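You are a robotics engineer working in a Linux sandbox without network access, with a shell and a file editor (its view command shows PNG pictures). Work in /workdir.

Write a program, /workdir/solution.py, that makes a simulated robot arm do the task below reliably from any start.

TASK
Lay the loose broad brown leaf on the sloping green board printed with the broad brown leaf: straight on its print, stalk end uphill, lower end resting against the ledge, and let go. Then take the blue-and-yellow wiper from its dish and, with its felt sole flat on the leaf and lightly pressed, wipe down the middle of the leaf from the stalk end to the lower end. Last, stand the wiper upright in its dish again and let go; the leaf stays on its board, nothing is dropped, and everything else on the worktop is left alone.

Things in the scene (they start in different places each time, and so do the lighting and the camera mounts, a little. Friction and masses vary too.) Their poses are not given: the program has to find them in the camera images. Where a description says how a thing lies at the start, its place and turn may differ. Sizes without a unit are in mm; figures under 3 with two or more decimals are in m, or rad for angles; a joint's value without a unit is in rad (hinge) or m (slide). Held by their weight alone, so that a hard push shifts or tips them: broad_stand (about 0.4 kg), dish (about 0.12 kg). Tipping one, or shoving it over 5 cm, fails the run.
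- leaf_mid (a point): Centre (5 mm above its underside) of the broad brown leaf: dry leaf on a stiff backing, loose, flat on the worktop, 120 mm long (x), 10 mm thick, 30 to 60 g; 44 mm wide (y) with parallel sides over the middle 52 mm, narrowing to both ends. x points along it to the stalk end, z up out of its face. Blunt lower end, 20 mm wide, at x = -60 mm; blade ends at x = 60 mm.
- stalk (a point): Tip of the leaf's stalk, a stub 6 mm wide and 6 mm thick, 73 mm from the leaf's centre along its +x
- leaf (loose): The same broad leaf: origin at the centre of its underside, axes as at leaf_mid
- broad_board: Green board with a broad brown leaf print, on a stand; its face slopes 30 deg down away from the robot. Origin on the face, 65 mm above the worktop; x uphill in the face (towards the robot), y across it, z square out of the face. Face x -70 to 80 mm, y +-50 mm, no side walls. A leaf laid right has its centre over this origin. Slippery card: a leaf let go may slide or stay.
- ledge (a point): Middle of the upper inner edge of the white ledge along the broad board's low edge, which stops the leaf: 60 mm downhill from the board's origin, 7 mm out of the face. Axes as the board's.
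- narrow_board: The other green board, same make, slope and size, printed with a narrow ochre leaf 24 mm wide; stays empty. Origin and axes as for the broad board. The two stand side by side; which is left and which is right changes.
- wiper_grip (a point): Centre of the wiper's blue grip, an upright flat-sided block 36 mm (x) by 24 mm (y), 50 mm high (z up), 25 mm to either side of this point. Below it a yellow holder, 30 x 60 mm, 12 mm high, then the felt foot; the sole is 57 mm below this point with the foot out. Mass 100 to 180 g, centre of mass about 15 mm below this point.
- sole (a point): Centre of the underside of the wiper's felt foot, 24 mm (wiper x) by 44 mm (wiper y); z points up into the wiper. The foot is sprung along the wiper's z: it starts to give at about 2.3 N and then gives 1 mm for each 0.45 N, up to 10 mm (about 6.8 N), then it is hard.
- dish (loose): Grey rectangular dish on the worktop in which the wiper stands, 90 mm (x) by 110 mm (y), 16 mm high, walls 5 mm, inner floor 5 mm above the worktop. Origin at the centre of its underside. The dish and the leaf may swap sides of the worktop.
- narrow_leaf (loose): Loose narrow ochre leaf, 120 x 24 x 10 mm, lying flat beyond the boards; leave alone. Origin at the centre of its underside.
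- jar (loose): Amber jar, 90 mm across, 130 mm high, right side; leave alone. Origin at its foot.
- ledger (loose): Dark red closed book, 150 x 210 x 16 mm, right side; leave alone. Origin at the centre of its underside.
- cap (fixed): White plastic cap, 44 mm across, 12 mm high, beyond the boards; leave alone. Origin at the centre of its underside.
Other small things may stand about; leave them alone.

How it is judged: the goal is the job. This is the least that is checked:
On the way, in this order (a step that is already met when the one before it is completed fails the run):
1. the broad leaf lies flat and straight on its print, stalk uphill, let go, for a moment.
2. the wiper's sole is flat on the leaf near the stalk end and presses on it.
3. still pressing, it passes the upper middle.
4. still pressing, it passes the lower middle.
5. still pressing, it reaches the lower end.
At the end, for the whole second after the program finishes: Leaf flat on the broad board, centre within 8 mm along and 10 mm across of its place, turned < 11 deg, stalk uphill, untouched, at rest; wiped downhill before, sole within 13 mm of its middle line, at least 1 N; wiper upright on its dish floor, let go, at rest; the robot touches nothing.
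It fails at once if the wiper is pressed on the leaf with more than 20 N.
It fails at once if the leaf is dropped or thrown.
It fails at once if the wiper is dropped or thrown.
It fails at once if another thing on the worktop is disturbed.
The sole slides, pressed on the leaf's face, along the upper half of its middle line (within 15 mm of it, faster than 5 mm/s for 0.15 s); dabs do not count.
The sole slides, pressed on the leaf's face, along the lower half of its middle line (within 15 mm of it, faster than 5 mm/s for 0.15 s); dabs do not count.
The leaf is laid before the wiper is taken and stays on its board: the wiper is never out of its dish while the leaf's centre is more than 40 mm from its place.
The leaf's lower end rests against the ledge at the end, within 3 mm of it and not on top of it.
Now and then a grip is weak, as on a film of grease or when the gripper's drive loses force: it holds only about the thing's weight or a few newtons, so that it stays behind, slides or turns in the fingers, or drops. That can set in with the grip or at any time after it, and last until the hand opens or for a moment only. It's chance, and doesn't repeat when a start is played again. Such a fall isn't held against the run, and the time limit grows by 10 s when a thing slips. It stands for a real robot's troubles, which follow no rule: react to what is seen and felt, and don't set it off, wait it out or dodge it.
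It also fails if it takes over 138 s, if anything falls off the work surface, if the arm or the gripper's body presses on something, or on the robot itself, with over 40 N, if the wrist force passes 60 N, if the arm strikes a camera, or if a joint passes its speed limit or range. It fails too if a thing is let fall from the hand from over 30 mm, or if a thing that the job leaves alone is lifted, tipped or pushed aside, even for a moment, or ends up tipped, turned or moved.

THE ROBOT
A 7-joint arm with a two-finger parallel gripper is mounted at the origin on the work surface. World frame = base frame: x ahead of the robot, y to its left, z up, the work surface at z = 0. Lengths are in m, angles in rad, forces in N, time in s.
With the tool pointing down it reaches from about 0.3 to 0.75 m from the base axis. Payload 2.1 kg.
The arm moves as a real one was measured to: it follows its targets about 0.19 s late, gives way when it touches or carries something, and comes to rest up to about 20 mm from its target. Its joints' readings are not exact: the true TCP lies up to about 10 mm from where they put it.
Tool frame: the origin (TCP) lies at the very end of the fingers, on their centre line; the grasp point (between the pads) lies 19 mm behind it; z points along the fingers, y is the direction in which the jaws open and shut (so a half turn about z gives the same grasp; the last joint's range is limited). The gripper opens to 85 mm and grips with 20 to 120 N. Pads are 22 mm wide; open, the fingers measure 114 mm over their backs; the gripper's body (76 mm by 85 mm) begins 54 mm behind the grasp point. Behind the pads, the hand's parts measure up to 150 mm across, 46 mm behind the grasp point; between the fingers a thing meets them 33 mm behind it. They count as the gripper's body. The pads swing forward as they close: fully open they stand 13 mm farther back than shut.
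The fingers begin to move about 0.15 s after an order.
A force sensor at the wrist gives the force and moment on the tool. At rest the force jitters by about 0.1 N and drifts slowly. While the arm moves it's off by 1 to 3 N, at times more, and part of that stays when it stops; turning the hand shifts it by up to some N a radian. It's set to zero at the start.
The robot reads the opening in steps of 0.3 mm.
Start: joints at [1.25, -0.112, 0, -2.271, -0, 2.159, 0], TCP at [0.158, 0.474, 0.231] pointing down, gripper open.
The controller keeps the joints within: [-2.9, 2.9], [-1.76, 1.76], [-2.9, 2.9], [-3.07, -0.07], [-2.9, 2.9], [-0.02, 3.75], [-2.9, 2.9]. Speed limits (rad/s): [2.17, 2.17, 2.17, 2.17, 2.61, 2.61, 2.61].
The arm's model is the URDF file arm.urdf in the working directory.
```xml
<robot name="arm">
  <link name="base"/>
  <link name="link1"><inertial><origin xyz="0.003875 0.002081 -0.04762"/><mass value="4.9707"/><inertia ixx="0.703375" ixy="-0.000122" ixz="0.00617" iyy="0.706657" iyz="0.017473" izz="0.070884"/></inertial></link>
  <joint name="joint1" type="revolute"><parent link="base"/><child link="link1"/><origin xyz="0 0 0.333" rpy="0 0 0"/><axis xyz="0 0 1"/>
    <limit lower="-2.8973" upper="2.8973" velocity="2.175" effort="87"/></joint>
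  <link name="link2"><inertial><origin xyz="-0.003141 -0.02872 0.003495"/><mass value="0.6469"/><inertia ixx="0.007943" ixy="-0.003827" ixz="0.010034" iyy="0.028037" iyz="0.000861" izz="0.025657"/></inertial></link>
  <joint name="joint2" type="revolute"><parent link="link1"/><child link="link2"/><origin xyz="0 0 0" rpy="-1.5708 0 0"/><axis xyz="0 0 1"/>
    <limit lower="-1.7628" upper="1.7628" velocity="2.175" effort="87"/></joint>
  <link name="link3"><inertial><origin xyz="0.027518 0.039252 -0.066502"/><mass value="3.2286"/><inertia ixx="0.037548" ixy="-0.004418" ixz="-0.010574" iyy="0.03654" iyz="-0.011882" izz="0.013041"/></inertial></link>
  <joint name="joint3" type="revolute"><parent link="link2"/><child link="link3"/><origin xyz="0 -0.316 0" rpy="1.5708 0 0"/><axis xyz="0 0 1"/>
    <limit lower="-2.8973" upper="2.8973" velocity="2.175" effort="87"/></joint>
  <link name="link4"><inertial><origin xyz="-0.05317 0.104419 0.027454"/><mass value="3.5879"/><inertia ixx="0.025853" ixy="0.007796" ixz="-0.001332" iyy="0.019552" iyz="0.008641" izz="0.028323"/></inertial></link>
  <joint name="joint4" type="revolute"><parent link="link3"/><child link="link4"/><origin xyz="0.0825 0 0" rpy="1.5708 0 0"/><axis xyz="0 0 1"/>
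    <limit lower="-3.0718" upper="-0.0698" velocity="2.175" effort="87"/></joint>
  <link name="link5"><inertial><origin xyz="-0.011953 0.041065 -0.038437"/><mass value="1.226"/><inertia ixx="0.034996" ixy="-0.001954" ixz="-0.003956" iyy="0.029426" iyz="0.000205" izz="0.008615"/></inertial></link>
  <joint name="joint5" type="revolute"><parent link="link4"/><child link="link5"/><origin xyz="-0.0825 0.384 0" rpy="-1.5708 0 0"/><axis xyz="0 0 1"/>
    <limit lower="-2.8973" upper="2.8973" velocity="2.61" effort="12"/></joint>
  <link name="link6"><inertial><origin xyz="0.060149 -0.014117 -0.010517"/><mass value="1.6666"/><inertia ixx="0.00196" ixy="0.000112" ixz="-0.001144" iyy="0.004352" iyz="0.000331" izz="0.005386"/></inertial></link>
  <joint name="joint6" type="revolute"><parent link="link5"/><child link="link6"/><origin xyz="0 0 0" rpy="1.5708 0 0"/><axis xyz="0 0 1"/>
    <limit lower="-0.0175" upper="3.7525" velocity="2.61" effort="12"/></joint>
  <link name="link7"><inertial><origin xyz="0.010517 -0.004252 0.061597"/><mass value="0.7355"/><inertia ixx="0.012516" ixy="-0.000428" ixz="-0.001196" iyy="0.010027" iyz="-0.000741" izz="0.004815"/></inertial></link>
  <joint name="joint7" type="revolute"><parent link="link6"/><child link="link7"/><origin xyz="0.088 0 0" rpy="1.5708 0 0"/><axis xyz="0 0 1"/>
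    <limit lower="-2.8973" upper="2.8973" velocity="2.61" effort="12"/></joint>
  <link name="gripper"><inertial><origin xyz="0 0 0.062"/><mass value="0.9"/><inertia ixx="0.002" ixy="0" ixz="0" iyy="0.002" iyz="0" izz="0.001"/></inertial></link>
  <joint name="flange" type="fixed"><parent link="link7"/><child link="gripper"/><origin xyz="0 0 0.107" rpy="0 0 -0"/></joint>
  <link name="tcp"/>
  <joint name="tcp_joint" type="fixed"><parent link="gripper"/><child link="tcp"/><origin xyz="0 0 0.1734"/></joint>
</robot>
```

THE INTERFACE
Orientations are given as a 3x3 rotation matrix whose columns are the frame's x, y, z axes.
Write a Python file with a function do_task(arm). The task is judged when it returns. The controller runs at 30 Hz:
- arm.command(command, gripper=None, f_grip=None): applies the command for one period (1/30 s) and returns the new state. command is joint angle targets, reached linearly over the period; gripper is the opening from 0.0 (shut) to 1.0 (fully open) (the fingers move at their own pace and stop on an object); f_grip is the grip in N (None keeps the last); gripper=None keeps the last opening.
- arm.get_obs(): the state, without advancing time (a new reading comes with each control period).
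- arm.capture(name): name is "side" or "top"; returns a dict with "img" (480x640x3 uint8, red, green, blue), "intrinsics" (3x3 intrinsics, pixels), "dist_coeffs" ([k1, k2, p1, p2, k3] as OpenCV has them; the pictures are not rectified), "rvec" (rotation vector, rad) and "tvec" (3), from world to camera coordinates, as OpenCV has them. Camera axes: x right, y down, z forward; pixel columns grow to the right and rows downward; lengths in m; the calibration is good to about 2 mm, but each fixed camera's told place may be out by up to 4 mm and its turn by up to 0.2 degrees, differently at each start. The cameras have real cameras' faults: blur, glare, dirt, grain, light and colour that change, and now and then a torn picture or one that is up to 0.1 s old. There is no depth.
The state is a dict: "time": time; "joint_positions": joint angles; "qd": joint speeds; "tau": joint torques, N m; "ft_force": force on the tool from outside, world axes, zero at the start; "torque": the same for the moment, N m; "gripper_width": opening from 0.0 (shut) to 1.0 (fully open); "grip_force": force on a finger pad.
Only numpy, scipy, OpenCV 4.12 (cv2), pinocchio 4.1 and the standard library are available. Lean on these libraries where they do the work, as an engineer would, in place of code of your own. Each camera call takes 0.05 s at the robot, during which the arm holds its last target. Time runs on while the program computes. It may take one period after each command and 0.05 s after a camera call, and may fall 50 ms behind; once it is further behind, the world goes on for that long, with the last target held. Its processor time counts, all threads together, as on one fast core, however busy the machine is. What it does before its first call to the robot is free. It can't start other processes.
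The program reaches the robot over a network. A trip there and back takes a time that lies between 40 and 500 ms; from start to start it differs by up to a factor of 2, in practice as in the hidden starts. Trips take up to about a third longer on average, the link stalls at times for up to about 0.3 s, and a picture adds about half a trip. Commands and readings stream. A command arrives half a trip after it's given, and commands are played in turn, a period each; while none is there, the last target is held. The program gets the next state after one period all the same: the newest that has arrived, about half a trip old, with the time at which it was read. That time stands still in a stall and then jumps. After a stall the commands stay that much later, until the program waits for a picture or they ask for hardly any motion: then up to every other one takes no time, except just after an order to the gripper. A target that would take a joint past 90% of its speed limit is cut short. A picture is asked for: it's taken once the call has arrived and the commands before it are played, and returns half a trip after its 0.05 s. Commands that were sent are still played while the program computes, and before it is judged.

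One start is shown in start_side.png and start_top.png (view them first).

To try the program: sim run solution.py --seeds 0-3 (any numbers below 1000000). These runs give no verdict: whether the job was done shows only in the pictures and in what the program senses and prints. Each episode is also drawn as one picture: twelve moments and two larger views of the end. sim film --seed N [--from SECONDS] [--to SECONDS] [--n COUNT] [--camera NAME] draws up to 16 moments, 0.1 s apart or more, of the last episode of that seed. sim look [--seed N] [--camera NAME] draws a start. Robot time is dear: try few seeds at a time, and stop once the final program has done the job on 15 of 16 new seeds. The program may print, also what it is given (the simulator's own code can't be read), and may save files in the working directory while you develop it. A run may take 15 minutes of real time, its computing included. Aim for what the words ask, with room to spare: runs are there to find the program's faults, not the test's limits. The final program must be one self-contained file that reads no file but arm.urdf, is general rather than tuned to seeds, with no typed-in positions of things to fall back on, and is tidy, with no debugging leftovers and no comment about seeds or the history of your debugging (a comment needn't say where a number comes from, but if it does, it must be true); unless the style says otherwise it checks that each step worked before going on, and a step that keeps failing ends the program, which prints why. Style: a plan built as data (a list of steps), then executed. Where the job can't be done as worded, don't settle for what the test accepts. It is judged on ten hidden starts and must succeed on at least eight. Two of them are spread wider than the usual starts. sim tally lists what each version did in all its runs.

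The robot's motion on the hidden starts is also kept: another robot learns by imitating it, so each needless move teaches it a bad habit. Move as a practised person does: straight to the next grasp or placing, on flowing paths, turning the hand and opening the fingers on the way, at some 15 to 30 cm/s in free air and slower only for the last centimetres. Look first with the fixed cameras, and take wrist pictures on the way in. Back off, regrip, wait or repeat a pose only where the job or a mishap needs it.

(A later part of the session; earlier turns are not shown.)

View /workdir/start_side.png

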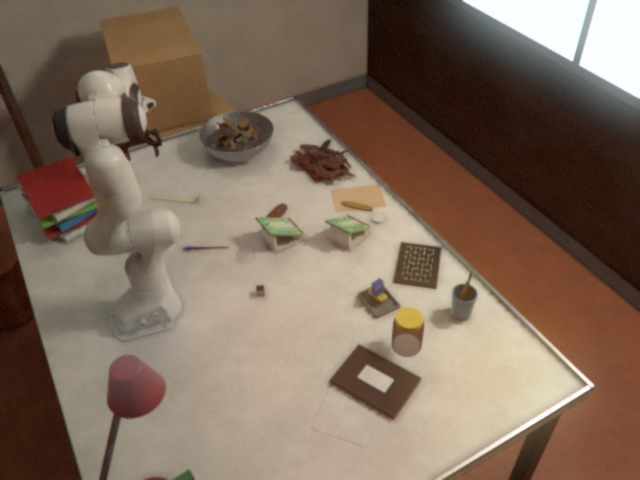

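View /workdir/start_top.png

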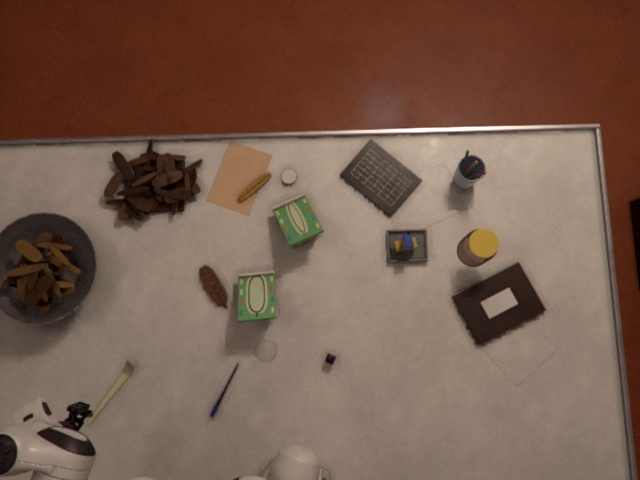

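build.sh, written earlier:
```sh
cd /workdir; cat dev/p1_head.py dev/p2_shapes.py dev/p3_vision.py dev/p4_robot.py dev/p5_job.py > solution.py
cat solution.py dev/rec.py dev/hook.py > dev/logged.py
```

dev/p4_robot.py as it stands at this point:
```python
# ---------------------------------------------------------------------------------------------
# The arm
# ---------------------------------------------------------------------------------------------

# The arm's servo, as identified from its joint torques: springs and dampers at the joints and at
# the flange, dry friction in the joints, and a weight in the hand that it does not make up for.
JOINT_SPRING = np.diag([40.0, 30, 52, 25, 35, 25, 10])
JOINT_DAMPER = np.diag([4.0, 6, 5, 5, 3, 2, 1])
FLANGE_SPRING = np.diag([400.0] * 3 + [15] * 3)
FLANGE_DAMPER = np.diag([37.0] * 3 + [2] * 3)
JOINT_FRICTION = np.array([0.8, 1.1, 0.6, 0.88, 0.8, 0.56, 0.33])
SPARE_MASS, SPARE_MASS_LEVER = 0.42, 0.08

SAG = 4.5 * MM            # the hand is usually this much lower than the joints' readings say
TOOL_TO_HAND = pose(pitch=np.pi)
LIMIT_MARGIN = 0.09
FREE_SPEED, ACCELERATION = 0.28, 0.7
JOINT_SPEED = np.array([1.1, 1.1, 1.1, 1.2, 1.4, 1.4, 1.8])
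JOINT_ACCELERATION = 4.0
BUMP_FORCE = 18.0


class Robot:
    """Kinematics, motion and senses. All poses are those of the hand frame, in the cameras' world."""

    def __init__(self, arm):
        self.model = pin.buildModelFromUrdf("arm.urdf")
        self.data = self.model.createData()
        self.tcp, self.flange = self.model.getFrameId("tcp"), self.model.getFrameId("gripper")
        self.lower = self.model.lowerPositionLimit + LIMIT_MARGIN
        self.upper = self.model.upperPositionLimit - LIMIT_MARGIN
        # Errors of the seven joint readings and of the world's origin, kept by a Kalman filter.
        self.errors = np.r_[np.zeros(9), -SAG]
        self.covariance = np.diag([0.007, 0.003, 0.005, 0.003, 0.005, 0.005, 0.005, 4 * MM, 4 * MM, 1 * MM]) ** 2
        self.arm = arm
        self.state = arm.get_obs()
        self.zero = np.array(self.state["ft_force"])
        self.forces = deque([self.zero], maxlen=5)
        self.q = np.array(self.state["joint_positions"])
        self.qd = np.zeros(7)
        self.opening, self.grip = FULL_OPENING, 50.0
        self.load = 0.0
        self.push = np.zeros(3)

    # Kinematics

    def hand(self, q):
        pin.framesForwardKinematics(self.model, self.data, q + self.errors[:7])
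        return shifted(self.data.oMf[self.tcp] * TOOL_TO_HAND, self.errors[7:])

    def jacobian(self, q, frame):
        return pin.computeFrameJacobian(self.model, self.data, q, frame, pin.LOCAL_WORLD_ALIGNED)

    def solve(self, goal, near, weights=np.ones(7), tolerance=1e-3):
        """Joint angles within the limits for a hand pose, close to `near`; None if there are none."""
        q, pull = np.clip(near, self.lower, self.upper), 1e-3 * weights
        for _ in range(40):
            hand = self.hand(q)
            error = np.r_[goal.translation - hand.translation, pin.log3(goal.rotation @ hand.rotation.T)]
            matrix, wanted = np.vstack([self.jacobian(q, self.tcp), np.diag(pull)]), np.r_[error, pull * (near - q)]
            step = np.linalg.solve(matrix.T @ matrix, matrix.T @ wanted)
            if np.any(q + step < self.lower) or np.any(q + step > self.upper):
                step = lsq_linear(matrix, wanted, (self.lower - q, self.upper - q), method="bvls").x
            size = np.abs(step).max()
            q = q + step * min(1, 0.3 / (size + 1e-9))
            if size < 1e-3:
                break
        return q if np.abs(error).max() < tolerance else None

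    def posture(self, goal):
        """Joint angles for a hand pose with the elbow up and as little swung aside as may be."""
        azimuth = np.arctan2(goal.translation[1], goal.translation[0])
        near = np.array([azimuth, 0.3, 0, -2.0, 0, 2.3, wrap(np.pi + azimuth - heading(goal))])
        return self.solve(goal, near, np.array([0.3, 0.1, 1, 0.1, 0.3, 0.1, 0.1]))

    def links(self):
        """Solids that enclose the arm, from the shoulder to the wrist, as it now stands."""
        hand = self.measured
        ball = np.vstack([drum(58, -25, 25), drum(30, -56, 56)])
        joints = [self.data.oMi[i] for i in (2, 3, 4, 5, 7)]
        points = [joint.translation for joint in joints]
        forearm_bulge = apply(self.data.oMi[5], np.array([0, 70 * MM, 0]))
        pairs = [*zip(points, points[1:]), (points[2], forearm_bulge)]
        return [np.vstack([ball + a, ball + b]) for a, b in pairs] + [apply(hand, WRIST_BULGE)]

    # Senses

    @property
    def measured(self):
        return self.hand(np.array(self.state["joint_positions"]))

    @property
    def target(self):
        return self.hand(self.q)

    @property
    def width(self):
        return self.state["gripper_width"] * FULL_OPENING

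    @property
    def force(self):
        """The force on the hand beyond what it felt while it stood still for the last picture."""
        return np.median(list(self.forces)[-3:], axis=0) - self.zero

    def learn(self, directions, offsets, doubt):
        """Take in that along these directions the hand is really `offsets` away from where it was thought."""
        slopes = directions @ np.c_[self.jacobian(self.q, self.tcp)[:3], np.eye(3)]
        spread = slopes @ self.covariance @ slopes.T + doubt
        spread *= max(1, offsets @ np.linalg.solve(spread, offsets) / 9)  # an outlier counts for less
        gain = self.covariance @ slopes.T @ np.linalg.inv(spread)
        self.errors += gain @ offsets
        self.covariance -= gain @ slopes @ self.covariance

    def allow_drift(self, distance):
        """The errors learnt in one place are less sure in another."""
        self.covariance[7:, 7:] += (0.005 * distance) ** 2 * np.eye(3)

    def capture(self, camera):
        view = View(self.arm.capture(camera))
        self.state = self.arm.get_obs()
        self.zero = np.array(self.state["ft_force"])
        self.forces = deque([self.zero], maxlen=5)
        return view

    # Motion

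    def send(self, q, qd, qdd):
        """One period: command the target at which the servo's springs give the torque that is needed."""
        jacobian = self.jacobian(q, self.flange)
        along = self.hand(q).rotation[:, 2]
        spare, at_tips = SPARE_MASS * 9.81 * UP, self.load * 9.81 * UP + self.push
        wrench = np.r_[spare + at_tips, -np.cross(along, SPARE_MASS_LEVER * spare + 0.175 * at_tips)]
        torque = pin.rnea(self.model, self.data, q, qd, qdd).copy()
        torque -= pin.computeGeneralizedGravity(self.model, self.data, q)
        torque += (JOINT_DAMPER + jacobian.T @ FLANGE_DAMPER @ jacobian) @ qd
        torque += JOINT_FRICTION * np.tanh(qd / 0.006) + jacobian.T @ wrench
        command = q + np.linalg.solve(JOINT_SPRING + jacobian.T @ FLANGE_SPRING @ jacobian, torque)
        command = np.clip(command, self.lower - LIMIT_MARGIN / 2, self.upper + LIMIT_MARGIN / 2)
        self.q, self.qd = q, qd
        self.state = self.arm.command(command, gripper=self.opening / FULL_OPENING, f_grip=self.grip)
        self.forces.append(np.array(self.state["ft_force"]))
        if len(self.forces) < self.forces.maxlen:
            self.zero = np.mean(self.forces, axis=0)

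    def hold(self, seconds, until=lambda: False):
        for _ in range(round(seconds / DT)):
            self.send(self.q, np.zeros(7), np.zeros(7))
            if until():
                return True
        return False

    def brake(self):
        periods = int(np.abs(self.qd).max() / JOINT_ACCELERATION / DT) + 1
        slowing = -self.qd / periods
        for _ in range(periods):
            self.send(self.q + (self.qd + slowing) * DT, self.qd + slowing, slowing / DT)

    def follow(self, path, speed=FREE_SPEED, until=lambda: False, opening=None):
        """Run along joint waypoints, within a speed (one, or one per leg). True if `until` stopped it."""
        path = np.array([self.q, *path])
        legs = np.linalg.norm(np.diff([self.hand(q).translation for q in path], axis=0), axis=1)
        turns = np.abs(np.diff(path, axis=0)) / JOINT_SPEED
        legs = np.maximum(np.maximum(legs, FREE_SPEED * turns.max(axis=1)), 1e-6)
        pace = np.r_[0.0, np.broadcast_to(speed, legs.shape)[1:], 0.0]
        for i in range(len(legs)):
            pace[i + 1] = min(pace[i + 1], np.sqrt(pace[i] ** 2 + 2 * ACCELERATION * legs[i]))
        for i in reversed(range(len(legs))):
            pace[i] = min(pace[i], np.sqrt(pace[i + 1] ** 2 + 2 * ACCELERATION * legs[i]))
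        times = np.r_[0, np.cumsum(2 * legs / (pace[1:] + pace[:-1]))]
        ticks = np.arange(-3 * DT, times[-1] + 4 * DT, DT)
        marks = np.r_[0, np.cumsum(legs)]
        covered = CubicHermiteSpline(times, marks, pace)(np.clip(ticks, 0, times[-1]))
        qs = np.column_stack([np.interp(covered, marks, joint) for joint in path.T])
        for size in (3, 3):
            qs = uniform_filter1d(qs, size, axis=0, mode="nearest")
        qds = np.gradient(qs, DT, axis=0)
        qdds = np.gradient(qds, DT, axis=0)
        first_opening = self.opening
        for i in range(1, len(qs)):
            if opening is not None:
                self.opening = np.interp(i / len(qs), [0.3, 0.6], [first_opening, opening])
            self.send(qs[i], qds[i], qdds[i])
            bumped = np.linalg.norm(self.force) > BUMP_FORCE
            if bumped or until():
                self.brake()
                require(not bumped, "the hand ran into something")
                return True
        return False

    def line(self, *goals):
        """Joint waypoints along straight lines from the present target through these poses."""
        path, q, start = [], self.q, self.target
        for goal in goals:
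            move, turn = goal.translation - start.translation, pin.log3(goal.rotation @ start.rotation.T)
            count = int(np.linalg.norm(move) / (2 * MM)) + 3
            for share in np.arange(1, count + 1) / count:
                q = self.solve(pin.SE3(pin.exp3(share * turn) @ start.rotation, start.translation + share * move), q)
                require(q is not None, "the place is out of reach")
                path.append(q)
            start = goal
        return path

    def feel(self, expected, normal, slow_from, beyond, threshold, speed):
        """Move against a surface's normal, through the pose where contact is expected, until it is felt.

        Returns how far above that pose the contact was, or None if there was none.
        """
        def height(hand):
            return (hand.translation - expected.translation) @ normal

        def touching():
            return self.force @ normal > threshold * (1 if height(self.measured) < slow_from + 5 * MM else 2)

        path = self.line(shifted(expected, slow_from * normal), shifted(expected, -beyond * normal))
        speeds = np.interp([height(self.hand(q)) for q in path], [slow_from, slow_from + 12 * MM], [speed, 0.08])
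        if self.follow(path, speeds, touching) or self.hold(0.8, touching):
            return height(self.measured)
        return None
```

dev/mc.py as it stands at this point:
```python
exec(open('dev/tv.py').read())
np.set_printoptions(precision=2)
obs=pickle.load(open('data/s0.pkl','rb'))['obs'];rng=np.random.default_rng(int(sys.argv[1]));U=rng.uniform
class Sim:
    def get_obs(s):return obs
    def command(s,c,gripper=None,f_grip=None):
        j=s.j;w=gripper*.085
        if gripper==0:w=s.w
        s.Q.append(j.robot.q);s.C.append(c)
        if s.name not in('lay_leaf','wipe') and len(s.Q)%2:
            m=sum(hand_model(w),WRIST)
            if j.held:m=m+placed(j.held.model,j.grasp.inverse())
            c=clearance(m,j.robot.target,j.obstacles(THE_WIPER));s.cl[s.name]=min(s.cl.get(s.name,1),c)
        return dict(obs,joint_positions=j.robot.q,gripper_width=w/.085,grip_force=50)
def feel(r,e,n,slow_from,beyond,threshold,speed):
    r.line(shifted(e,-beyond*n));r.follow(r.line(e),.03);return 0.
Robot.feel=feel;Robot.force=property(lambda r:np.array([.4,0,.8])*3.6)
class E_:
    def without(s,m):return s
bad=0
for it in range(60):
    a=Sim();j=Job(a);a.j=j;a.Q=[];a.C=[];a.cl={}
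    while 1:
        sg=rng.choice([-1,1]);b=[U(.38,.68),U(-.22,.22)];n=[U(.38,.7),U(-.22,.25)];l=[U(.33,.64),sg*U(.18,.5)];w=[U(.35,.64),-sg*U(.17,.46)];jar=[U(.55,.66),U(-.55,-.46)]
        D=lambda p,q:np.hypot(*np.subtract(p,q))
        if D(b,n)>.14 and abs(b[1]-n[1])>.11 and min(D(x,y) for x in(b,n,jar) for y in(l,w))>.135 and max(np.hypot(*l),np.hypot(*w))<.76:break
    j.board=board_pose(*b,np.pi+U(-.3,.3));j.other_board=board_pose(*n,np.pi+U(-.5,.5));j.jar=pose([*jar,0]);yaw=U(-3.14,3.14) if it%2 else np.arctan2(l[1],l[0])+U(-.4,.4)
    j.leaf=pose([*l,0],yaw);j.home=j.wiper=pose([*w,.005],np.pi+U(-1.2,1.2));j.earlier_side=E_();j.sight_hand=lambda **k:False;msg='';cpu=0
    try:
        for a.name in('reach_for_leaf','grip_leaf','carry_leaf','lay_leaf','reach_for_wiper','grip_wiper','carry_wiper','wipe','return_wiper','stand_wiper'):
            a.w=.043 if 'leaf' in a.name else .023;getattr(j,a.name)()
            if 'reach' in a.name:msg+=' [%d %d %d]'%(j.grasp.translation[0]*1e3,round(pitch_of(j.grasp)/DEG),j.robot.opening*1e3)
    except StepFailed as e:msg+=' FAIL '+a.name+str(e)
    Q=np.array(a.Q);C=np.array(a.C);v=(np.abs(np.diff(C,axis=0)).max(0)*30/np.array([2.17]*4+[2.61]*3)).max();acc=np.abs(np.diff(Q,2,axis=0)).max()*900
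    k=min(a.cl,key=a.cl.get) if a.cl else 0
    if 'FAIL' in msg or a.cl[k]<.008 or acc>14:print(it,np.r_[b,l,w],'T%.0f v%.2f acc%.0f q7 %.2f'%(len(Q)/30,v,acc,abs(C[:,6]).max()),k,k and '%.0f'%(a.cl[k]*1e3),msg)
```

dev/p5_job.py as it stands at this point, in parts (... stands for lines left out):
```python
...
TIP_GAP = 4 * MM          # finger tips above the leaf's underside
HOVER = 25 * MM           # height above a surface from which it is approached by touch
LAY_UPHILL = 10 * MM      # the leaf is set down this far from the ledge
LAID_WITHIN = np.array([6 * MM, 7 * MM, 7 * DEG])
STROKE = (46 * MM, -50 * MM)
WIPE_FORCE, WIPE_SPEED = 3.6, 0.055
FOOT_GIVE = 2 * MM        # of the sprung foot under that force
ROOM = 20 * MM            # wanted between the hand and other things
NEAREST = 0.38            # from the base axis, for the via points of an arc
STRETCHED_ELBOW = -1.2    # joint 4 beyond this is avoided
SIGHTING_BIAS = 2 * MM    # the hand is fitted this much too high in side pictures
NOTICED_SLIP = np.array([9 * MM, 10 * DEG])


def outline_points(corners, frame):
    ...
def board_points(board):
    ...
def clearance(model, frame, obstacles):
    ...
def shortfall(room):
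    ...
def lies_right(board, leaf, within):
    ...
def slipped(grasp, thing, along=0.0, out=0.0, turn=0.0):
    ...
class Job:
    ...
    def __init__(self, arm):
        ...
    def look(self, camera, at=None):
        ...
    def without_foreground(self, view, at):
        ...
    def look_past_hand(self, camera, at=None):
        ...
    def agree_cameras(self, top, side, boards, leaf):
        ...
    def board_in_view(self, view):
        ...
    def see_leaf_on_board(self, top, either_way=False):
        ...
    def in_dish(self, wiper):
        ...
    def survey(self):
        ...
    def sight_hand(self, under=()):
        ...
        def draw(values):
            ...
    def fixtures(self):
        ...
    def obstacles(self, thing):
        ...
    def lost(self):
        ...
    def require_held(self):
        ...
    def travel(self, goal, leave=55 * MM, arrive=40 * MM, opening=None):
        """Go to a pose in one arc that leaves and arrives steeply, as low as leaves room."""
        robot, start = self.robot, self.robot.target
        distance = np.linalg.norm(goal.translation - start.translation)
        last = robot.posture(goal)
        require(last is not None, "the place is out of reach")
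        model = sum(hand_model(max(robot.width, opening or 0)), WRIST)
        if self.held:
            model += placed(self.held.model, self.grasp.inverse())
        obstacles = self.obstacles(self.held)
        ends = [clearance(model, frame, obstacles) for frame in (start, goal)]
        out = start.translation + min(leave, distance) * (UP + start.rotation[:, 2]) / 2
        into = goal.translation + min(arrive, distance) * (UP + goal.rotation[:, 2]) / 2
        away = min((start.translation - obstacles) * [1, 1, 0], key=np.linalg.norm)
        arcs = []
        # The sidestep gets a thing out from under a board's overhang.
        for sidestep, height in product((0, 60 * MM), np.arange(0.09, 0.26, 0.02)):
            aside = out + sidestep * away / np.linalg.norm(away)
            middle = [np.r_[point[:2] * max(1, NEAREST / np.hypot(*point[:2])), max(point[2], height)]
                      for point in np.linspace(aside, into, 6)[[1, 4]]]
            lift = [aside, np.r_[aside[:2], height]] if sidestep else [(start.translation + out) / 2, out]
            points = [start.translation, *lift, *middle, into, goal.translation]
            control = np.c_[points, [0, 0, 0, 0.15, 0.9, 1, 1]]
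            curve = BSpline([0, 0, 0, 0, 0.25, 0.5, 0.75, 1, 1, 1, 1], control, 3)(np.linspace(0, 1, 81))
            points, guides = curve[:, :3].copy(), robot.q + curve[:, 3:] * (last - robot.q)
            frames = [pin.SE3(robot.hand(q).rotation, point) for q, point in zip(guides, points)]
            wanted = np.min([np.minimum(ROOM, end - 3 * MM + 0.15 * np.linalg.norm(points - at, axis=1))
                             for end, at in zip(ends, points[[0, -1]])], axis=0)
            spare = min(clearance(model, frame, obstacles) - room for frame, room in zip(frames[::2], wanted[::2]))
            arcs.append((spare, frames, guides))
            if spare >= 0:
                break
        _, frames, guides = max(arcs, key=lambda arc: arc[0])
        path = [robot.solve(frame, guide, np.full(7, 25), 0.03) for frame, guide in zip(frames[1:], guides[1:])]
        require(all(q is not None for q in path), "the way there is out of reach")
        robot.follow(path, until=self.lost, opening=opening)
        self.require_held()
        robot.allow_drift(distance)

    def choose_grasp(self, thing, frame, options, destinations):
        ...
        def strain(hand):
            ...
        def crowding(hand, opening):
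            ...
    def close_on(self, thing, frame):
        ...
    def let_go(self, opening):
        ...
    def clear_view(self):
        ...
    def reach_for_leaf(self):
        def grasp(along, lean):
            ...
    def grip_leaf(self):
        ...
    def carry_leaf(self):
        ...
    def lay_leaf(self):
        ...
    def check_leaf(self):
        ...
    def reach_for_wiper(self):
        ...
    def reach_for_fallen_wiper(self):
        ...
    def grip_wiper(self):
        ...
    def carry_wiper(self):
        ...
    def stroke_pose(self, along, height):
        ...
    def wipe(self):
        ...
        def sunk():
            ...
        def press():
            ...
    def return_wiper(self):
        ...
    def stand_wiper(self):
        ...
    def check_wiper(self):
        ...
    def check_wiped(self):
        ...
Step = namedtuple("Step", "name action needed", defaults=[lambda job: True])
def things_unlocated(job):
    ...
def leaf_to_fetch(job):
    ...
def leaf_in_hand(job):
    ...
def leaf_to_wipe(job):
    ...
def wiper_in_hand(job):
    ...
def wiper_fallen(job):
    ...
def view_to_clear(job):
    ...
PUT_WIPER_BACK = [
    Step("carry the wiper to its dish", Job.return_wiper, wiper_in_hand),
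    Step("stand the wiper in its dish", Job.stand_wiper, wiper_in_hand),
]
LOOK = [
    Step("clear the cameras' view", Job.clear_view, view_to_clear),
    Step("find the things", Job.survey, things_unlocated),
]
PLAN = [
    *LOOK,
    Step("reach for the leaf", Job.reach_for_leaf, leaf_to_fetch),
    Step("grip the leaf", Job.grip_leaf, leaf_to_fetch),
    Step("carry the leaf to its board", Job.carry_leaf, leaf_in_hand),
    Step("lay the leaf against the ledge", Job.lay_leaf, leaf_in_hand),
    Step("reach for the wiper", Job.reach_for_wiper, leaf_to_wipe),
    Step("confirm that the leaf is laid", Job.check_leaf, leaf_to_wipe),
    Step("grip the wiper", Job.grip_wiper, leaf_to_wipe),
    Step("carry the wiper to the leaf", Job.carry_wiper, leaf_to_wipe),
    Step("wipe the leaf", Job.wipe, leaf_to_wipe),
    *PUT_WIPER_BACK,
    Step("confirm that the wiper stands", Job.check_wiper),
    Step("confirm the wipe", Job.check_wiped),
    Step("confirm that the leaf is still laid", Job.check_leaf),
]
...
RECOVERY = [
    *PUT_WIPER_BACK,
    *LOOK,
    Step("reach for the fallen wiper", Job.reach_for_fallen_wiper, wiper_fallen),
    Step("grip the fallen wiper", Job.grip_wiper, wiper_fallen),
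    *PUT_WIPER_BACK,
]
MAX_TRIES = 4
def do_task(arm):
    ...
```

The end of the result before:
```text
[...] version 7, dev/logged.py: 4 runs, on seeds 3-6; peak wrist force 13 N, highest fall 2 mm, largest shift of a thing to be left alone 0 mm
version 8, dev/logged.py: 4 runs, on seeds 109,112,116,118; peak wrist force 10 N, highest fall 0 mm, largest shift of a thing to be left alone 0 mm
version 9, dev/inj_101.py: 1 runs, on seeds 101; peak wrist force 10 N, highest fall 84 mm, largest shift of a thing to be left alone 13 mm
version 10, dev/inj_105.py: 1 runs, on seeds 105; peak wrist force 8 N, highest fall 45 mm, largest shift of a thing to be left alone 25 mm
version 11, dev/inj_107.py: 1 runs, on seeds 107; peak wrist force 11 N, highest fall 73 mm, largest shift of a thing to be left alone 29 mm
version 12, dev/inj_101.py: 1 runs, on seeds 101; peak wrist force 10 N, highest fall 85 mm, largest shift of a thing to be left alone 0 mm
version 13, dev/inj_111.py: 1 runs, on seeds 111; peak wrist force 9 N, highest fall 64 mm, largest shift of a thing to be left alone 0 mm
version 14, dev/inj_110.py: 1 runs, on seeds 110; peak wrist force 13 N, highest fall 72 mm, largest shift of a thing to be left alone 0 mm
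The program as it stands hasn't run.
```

```bash
cd /workdir && python3 - <<'P'
p='dev/p4_robot.py';s=open(p).read()
s=s.replace("""        pace = np.r_[0.0, np.broadcast_to(speed, legs.shape)[1:], 0.0]
""","""        bends = np.abs(np.diff(np.diff(path, axis=0) / legs[:, None], axis=0)).max(axis=1) / (legs[1:] + legs[:-1]) * 2
        cornering = np.sqrt(JOINT_ACCELERATION / (bends + 1e-9))
        pace = np.r_[0.0, np.minimum(np.broadcast_to(speed, legs.shape)[1:], cornering), 0.0]
""")
open(p,'w').write(s)
p='dev/mc.py';s=open(p).read()
s=s.replace("    Q=np.array(a.Q)","    if len(a.Q)<3:print(it,np.r_[b,l,yaw],msg);continue\n    Q=np.array(a.Q)")
s=s.replace("if s.name not in('lay_leaf','wipe') and len(s.Q)%2:","s.N.append(s.name)\n        if s.name not in('lay_leaf','wipe','reach_for_wiper','return_wiper') and len(s.Q)%2:").replace("a.cl={}","a.cl={};a.N=[]")
s=s.replace("    if 'FAIL' in msg or a.cl[k]<.008 or acc>14:","    ia=np.abs(np.diff(C,axis=0)/np.array([2.17]*4+[2.61]*3));i0,j0=np.unravel_index(ia.argmax(),ia.shape);msg+=' %s+%d j%d'%(a.N[i0],i0-a.N.index(a.N[i0]),j0+1);TT.append((len(Q)/30,v,acc))\n    if 'FAIL' in msg or a.cl[k]<.004 or v>1:").replace("bad=0","TT=[]")
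s+="print(np.percentile(TT,[50,90,100],axis=0))\n"
open(p,'w').write(s)
P
sh dev/build.sh; time OMP_NUM_THREADS=1 python3 dev/mc.py 1
```

```text
14 [ 0.4  -0.18  0.37 -0.35  0.51  0.31] T27 v1.08 acc15 q7 2.85 reach_for_leaf 14  [0 0 76] [0 0 56] reach_for_leaf+97 j1
15 [ 0.65  0.21  0.36  0.32  0.58 -0.24] T23 v0.78 acc5 q7 2.36 carry_leaf -4  [-1 16 76] [-10 32 56] reach_for_wiper+11 j4
21 [ 0.63 -0.22  0.61  0.34  0.37 -0.44] T24 v0.77 acc6 q7 2.48 carry_leaf -4  [-1 16 76] [-10 32 56] reach_for_wiper+12 j4
33 [ 0.67  0.16  0.59  0.37  0.63 -0.3 ] T25 v0.85 acc5 q7 2.84 carry_leaf -4  [-1 16 76] [-10 32 56] reach_for_wiper+11 j4
34 [ 0.66 -0.12  0.39 -0.21  0.39  0.44] T27 v0.82 acc6 q7 2.83 carry_leaf -4  [-1 16 76] [-10 32 56] carry_leaf+23 j7
37 [ 0.68  0.06  0.34  0.48  0.57 -0.28] T23 v0.81 acc6 q7 2.08 carry_leaf -4  [-1 16 76] [-10 32 56] reach_for_wiper+11 j4
39 [ 0.67  0.02  0.35 -0.38 -3.11]  FAIL reach_for_leafthe way there is out of reach
43 [ 0.67 -0.11  0.54 -0.32  0.54  0.44] T26 v0.80 acc7 q7 2.12 carry_leaf -4  [-1 16 76] [-10 32 56] carry_leaf+24 j7
[[23.7   0.82  5.91]
 [25.24  0.89  6.83]
 [27.53  1.08 14.95]]

real	0m23.972s
user	0m23.805s
sys	0m0.120s
```

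```bash
cd /workdir && cat > dev/mc2.py <<'P'
src=open('dev/mc.py').read()
exec(src.split('TT=[]')[0])
a=Sim();j=Job(a);a.j=j;a.Q=[];a.C=[];a.cl={};a.N=[];a.name='x'
j.board=board_pose(.67,.02,np.pi);j.other_board=board_pose(.55,.18,np.pi);j.jar=pose([.6,-.5,0]);j.leaf=pose([.35,-.38,0],-3.11);j.wiper=j.home=pose([.5,.35,0]);j.sight_hand=lambda **k:False
so=Robot.solve
def solve(r,g,near,w=np.ones(7),t=1e-3):
    q=so(r,g,near,w,t)
    if t>.01:
        q2=so(r,g,near,w,1);print(g.translation,near,q2,q is None)
    return q
Robot.solve=solve
j.reach_for_leaf()
P
python3 dev/mc2.py 1 2>&1 | awk 'NR%4==0' | head -30
```

```text
[0.16 0.47 0.22] [ 1.25 -0.11  0.   -2.27  0.    2.16 -0.  ] [ 1.25 -0.11  0.   -2.27  0.    2.16 -0.  ] False
[0.16 0.47 0.22] [ 1.25 -0.11  0.   -2.27  0.    2.16 -0.  ] [ 1.25 -0.11  0.   -2.28  0.    2.16 -0.  ] False
[0.16 0.47 0.22] [ 1.24 -0.1   0.   -2.27  0.    2.16 -0.01] [ 1.24 -0.12  0.   -2.29  0.    2.16 -0.01] False
[0.16 0.46 0.22] [ 1.22 -0.1   0.   -2.28  0.01  2.17 -0.02] [ 1.23 -0.14  0.   -2.31  0.01  2.17 -0.01] False
[0.17 0.45 0.22] [ 1.2  -0.1   0.   -2.28  0.02  2.18 -0.04] [ 1.2  -0.16  0.01 -2.35  0.02  2.18 -0.03] False
[0.17 0.43 0.21] [ 1.16 -0.09  0.   -2.28  0.03  2.19 -0.07] [ 1.17 -0.21  0.01 -2.41  0.03  2.2  -0.05] False
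[0.18 0.4  0.21] [ 1.1  -0.08  0.   -2.29  0.05  2.21 -0.11] [ 1.11 -0.27  0.02 -2.49  0.06  2.22 -0.08] False
[0.19 0.37 0.2 ] [ 1.01 -0.06  0.   -2.29  0.08  2.23 -0.17] [ 1.03 -0.35  0.03 -2.59  0.09  2.24 -0.14] False
[0.2  0.32 0.19] [ 0.89 -0.04  0.01 -2.3   0.12  2.27 -0.26] [ 0.92 -0.46  0.04 -2.71  0.14  2.27 -0.21] False
[0.22 0.26 0.18] [ 0.72 -0.01  0.01 -2.32  0.17  2.32 -0.38] [ 0.75 -0.6   0.05 -2.85  0.2   2.28 -0.33] False
[0.23 0.18 0.17] [ 0.51  0.02  0.01 -2.33  0.24  2.39 -0.53] [ 0.49 -0.75  0.07 -2.98  0.28  2.27 -0.51] False
[0.25 0.1  0.15] [ 0.27  0.07  0.01 -2.35  0.32  2.47 -0.71] [-0.1  -0.79  0.35 -2.98  0.57  2.18 -0.93] False
[0.27 0.01 0.14] [ 0.01  0.11  0.02 -2.37  0.41  2.55 -0.89] [-0.5  -0.71  0.4  -2.98  0.65  2.23 -1.21] True
[ 0.29 -0.08  0.12] [-0.23  0.15  0.02 -2.39  0.49  2.62 -1.06] [-0.57 -0.54  0.17 -2.98  0.55  2.44 -1.29] False
[ 0.3  -0.17  0.11] [-0.44  0.19  0.03 -2.41  0.56  2.69 -1.21] [-0.56 -0.38 -0.05 -2.94  0.49  2.61 -1.33] False
[ 0.32 -0.24  0.09] [-0.61  0.22  0.03 -2.42  0.61  2.74 -1.33] [-0.68 -0.19 -0.03 -2.8   0.58  2.68 -1.42] False
[ 0.33 -0.3   0.08] [-0.73  0.24  0.03 -2.43  0.65  2.78 -1.42] [-0.77 -0.03 -0.01 -2.67  0.62  2.73 -1.46] False
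[ 0.34 -0.34  0.07] [-0.81  0.25  0.03 -2.44  0.68  2.8  -1.48] [-0.82  0.09  0.01 -2.57  0.63  2.76 -1.47] False
[ 0.35 -0.37  0.05] [-0.85  0.26  0.03 -2.44  0.69  2.82 -1.51] [-0.85  0.19  0.01 -2.49  0.65  2.78 -1.48] False
[ 0.35 -0.38  0.03] [-0.87  0.26  0.03 -2.45  0.7   2.82 -1.52] [-0.87  0.26  0.03 -2.45  0.7   2.82 -1.52] False
    ~~~~~~~~~~~~~~~~^^
StepFailed: the way there is out of reach
```

```bash
cd /workdir && python3 - <<'P'
p='dev/p5_job.py';s=open(p).read()
s=s.replace("""            middle = [np.r_[point[:2] * max(1, NEAREST / np.hypot(*point[:2])), max(point[2], height)]
                      for point in np.linspace(aside, into, 6)[[1, 4]]]
""","""            chord = np.linspace(aside, into, 11)
            innermost = min(chord[:, :2], key=np.linalg.norm)
            bulge = innermost * max(0, NEAREST / np.linalg.norm(innermost) - 1)
            middle = [np.r_[point[:2] + bulge, max(point[2], height)] for point in chord[[2, 8]]]
""").replace("NEAREST = 0.38            # from the base axis, for the via points of an arc","NEAREST = 0.37            # arcs swing out to about this far from the base axis")
open(p,'w').write(s)
P
sh dev/build.sh; for i in 1 2 3; do OMP_NUM_THREADS=1 python3 dev/mc.py $i > /tmp/mc$i.txt 2>&1 & done; wait; cat /tmp/mc?.txt
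```

```text
15 [ 0.65  0.21  0.36  0.32  0.58 -0.24] T23 v0.78 acc5 q7 2.36 carry_leaf -4  [-1 16 76] [-10 32 56] reach_for_wiper+11 j4
21 [ 0.63 -0.22  0.61  0.34  0.37 -0.44] T24 v0.77 acc6 q7 2.48 carry_leaf -4  [-1 16 76] [-10 32 56] reach_for_wiper+12 j4
33 [ 0.67  0.16  0.59  0.37  0.63 -0.3 ] T25 v0.85 acc5 q7 2.84 carry_leaf -4  [-1 16 76] [-10 32 56] reach_for_wiper+11 j4
34 [ 0.66 -0.12  0.39 -0.21  0.39  0.44] T27 v0.82 acc6 q7 2.83 carry_leaf -4  [-1 16 76] [-10 32 56] carry_leaf+23 j7
37 [ 0.68  0.06  0.34  0.48  0.57 -0.28] T23 v0.81 acc6 q7 2.08 carry_leaf -4  [-1 16 76] [-10 32 56] reach_for_wiper+11 j4
39 [ 0.67  0.02  0.35 -0.38  0.53  0.4 ] T26 v0.81 acc5 q7 1.63 carry_leaf -4  [-1 16 76] [-10 32 56] reach_for_wiper+11 j4
43 [ 0.67 -0.11  0.54 -0.32  0.54  0.44] T26 v0.80 acc7 q7 2.12 carry_leaf -4  [-1 16 76] [-10 32 56] carry_leaf+24 j7
[[23.7   0.81  5.78]
 [25.37  0.89  6.76]
 [27.13  0.97  7.11]]
3 [ 0.67  0.2   0.44  0.4   0.38 -0.31] T27 v0.84 acc5 q7 2.51 carry_leaf -4  [-1 16 76] [-10 32 56] reach_for_wiper+10 j4
5 [ 0.51  0.04  0.64 -0.26  0.52  0.3 ] T23 v1.00 acc5 q7 1.38 reach_for_leaf 24  [0 0 76] [0 0 56] return_wiper+13 j4
6 [ 0.66  0.05  0.38 -0.24  0.44  0.41] T25 v0.82 acc6 q7 2.85 carry_leaf -4  [-1 16 76] [-10 32 56] carry_leaf+29 j7
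11 [ 0.66  0.07  0.59 -0.3   0.43  0.18] T26 v0.81 acc6 q7 2.39 carry_leaf -4  [-1 16 76] [-10 32 56] carry_wiper+23 j2
20 [ 0.49  0.2   0.55 -0.4   0.4   0.3 ] T24 v0.92 acc5 q7 2.83 carry_wiper 0  [0 0 76] [0 0 56] return_wiper+13 j4
26 [ 0.66  0.21  0.4   0.22  0.51 -0.22] T25 v0.85 acc6 q7 2.85 carry_leaf -4  [-1 16 76] [-10 32 56] reach_for_wiper+11 j4
40 [ 0.67  0.18  0.6   0.37  0.36 -0.27] T26 v0.77 acc5 q7 2.84 carry_leaf -4  [-1 16 76] [-10 32 56] carry_leaf+21 j7
46 [ 0.41 -0.19  0.38  0.27  0.39 -0.41] T23 v1.02 acc6 q7 2.84 carry_leaf 25  [0 0 76] [0 0 56] carry_leaf+39 j7
56 [ 0.63 -0.19  0.51  0.44  0.64 -0.35] T22 v0.76 acc6 q7 2.83 carry_leaf -4  [-1 16 76] [-10 32 56] reach_for_leaf+12 j7
58 [ 0.58  0.08  0.45 -0.29  0.4   0.37] T30 v1.18 acc21 q7 2.84 reach_for_leaf 7  [-19 -8 76] [-5 16 56] carry_leaf+90 j1
[[24.38  0.82  5.89]
 [26.28  0.92  6.76]
 [29.97  1.18 21.18]]
1 [ 0.67 -0.09  0.42 -0.18  0.63  0.26] T24 v0.79 acc6 q7 2.10 carry_leaf -4  [-1 16 76] [-10 32 56] carry_leaf+19 j4
8 [ 0.56 -0.21  0.41 -0.25  0.54  0.18] T29 v1.03 acc15 q7 2.85 carry_wiper 21  [0 0 76] [-5 16 56] carry_leaf+87 j1
13 [ 0.59  0.13  0.35 -0.26  0.56  0.44] T24 v1.02 acc5 q7 2.52 reach_for_leaf 20  [0 0 76] [-5 16 56] reach_for_wiper+13 j4
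20 [ 0.65 -0.21  0.56  0.37  0.47 -0.29] T23 v0.81 acc7 q7 2.85 carry_leaf -4  [-1 16 76] [-10 32 56] reach_for_wiper+12 j4
21 [ 0.65 -0.21  0.64  0.27  0.49 -0.37] T23 v0.73 acc6 q7 2.40 carry_leaf -4  [-1 16 76] [-10 32 56] reach_for_wiper+11 j4
28 [ 0.54  0.21  0.34 -0.24  0.61  0.35] T25 v0.81 acc6 q7 2.83 reach_for_leaf 0  [20 0 68] [-5 16 56] return_wiper+13 j4
29 [ 0.6  -0.15  0.54 -0.27  0.62  0.25] T24 v0.81 acc10 q7 1.69 carry_leaf -13  [17 26 68] [-7 24 56] reach_for_leaf+87 j5
30 [ 0.66  0.01  0.61 -0.25  0.39  0.43] T26 v0.78 acc5 q7 2.83 carry_leaf -4  [-1 16 76] [-10 32 56] reach_for_wiper+11 j4
40 [ 0.56  0.06  0.45  0.49  0.64 -0.2 ] T22 v1.01 acc7 q7 2.82 carry_leaf 25  [0 0 76] [-2 8 56] return_wiper+13 j4
54 [ 0.67  0.22  0.37  0.19  0.39 -0.39] T27 v0.84 acc7 q7 2.85 carry_leaf -13  [-2 26 76] [-10 32 56] reach_for_leaf+12 j7
56 [ 0.67  0.13  0.43  0.38  0.55 -0.27] T24 v0.81 acc7 q7 2.83 carry_leaf -4  [-1 16 76] [-10 32 56] carry_leaf+22 j7
[[23.87  0.82  5.8 ]
 [26.62  0.94  6.83]
 [28.63  1.03 14.93]]
```

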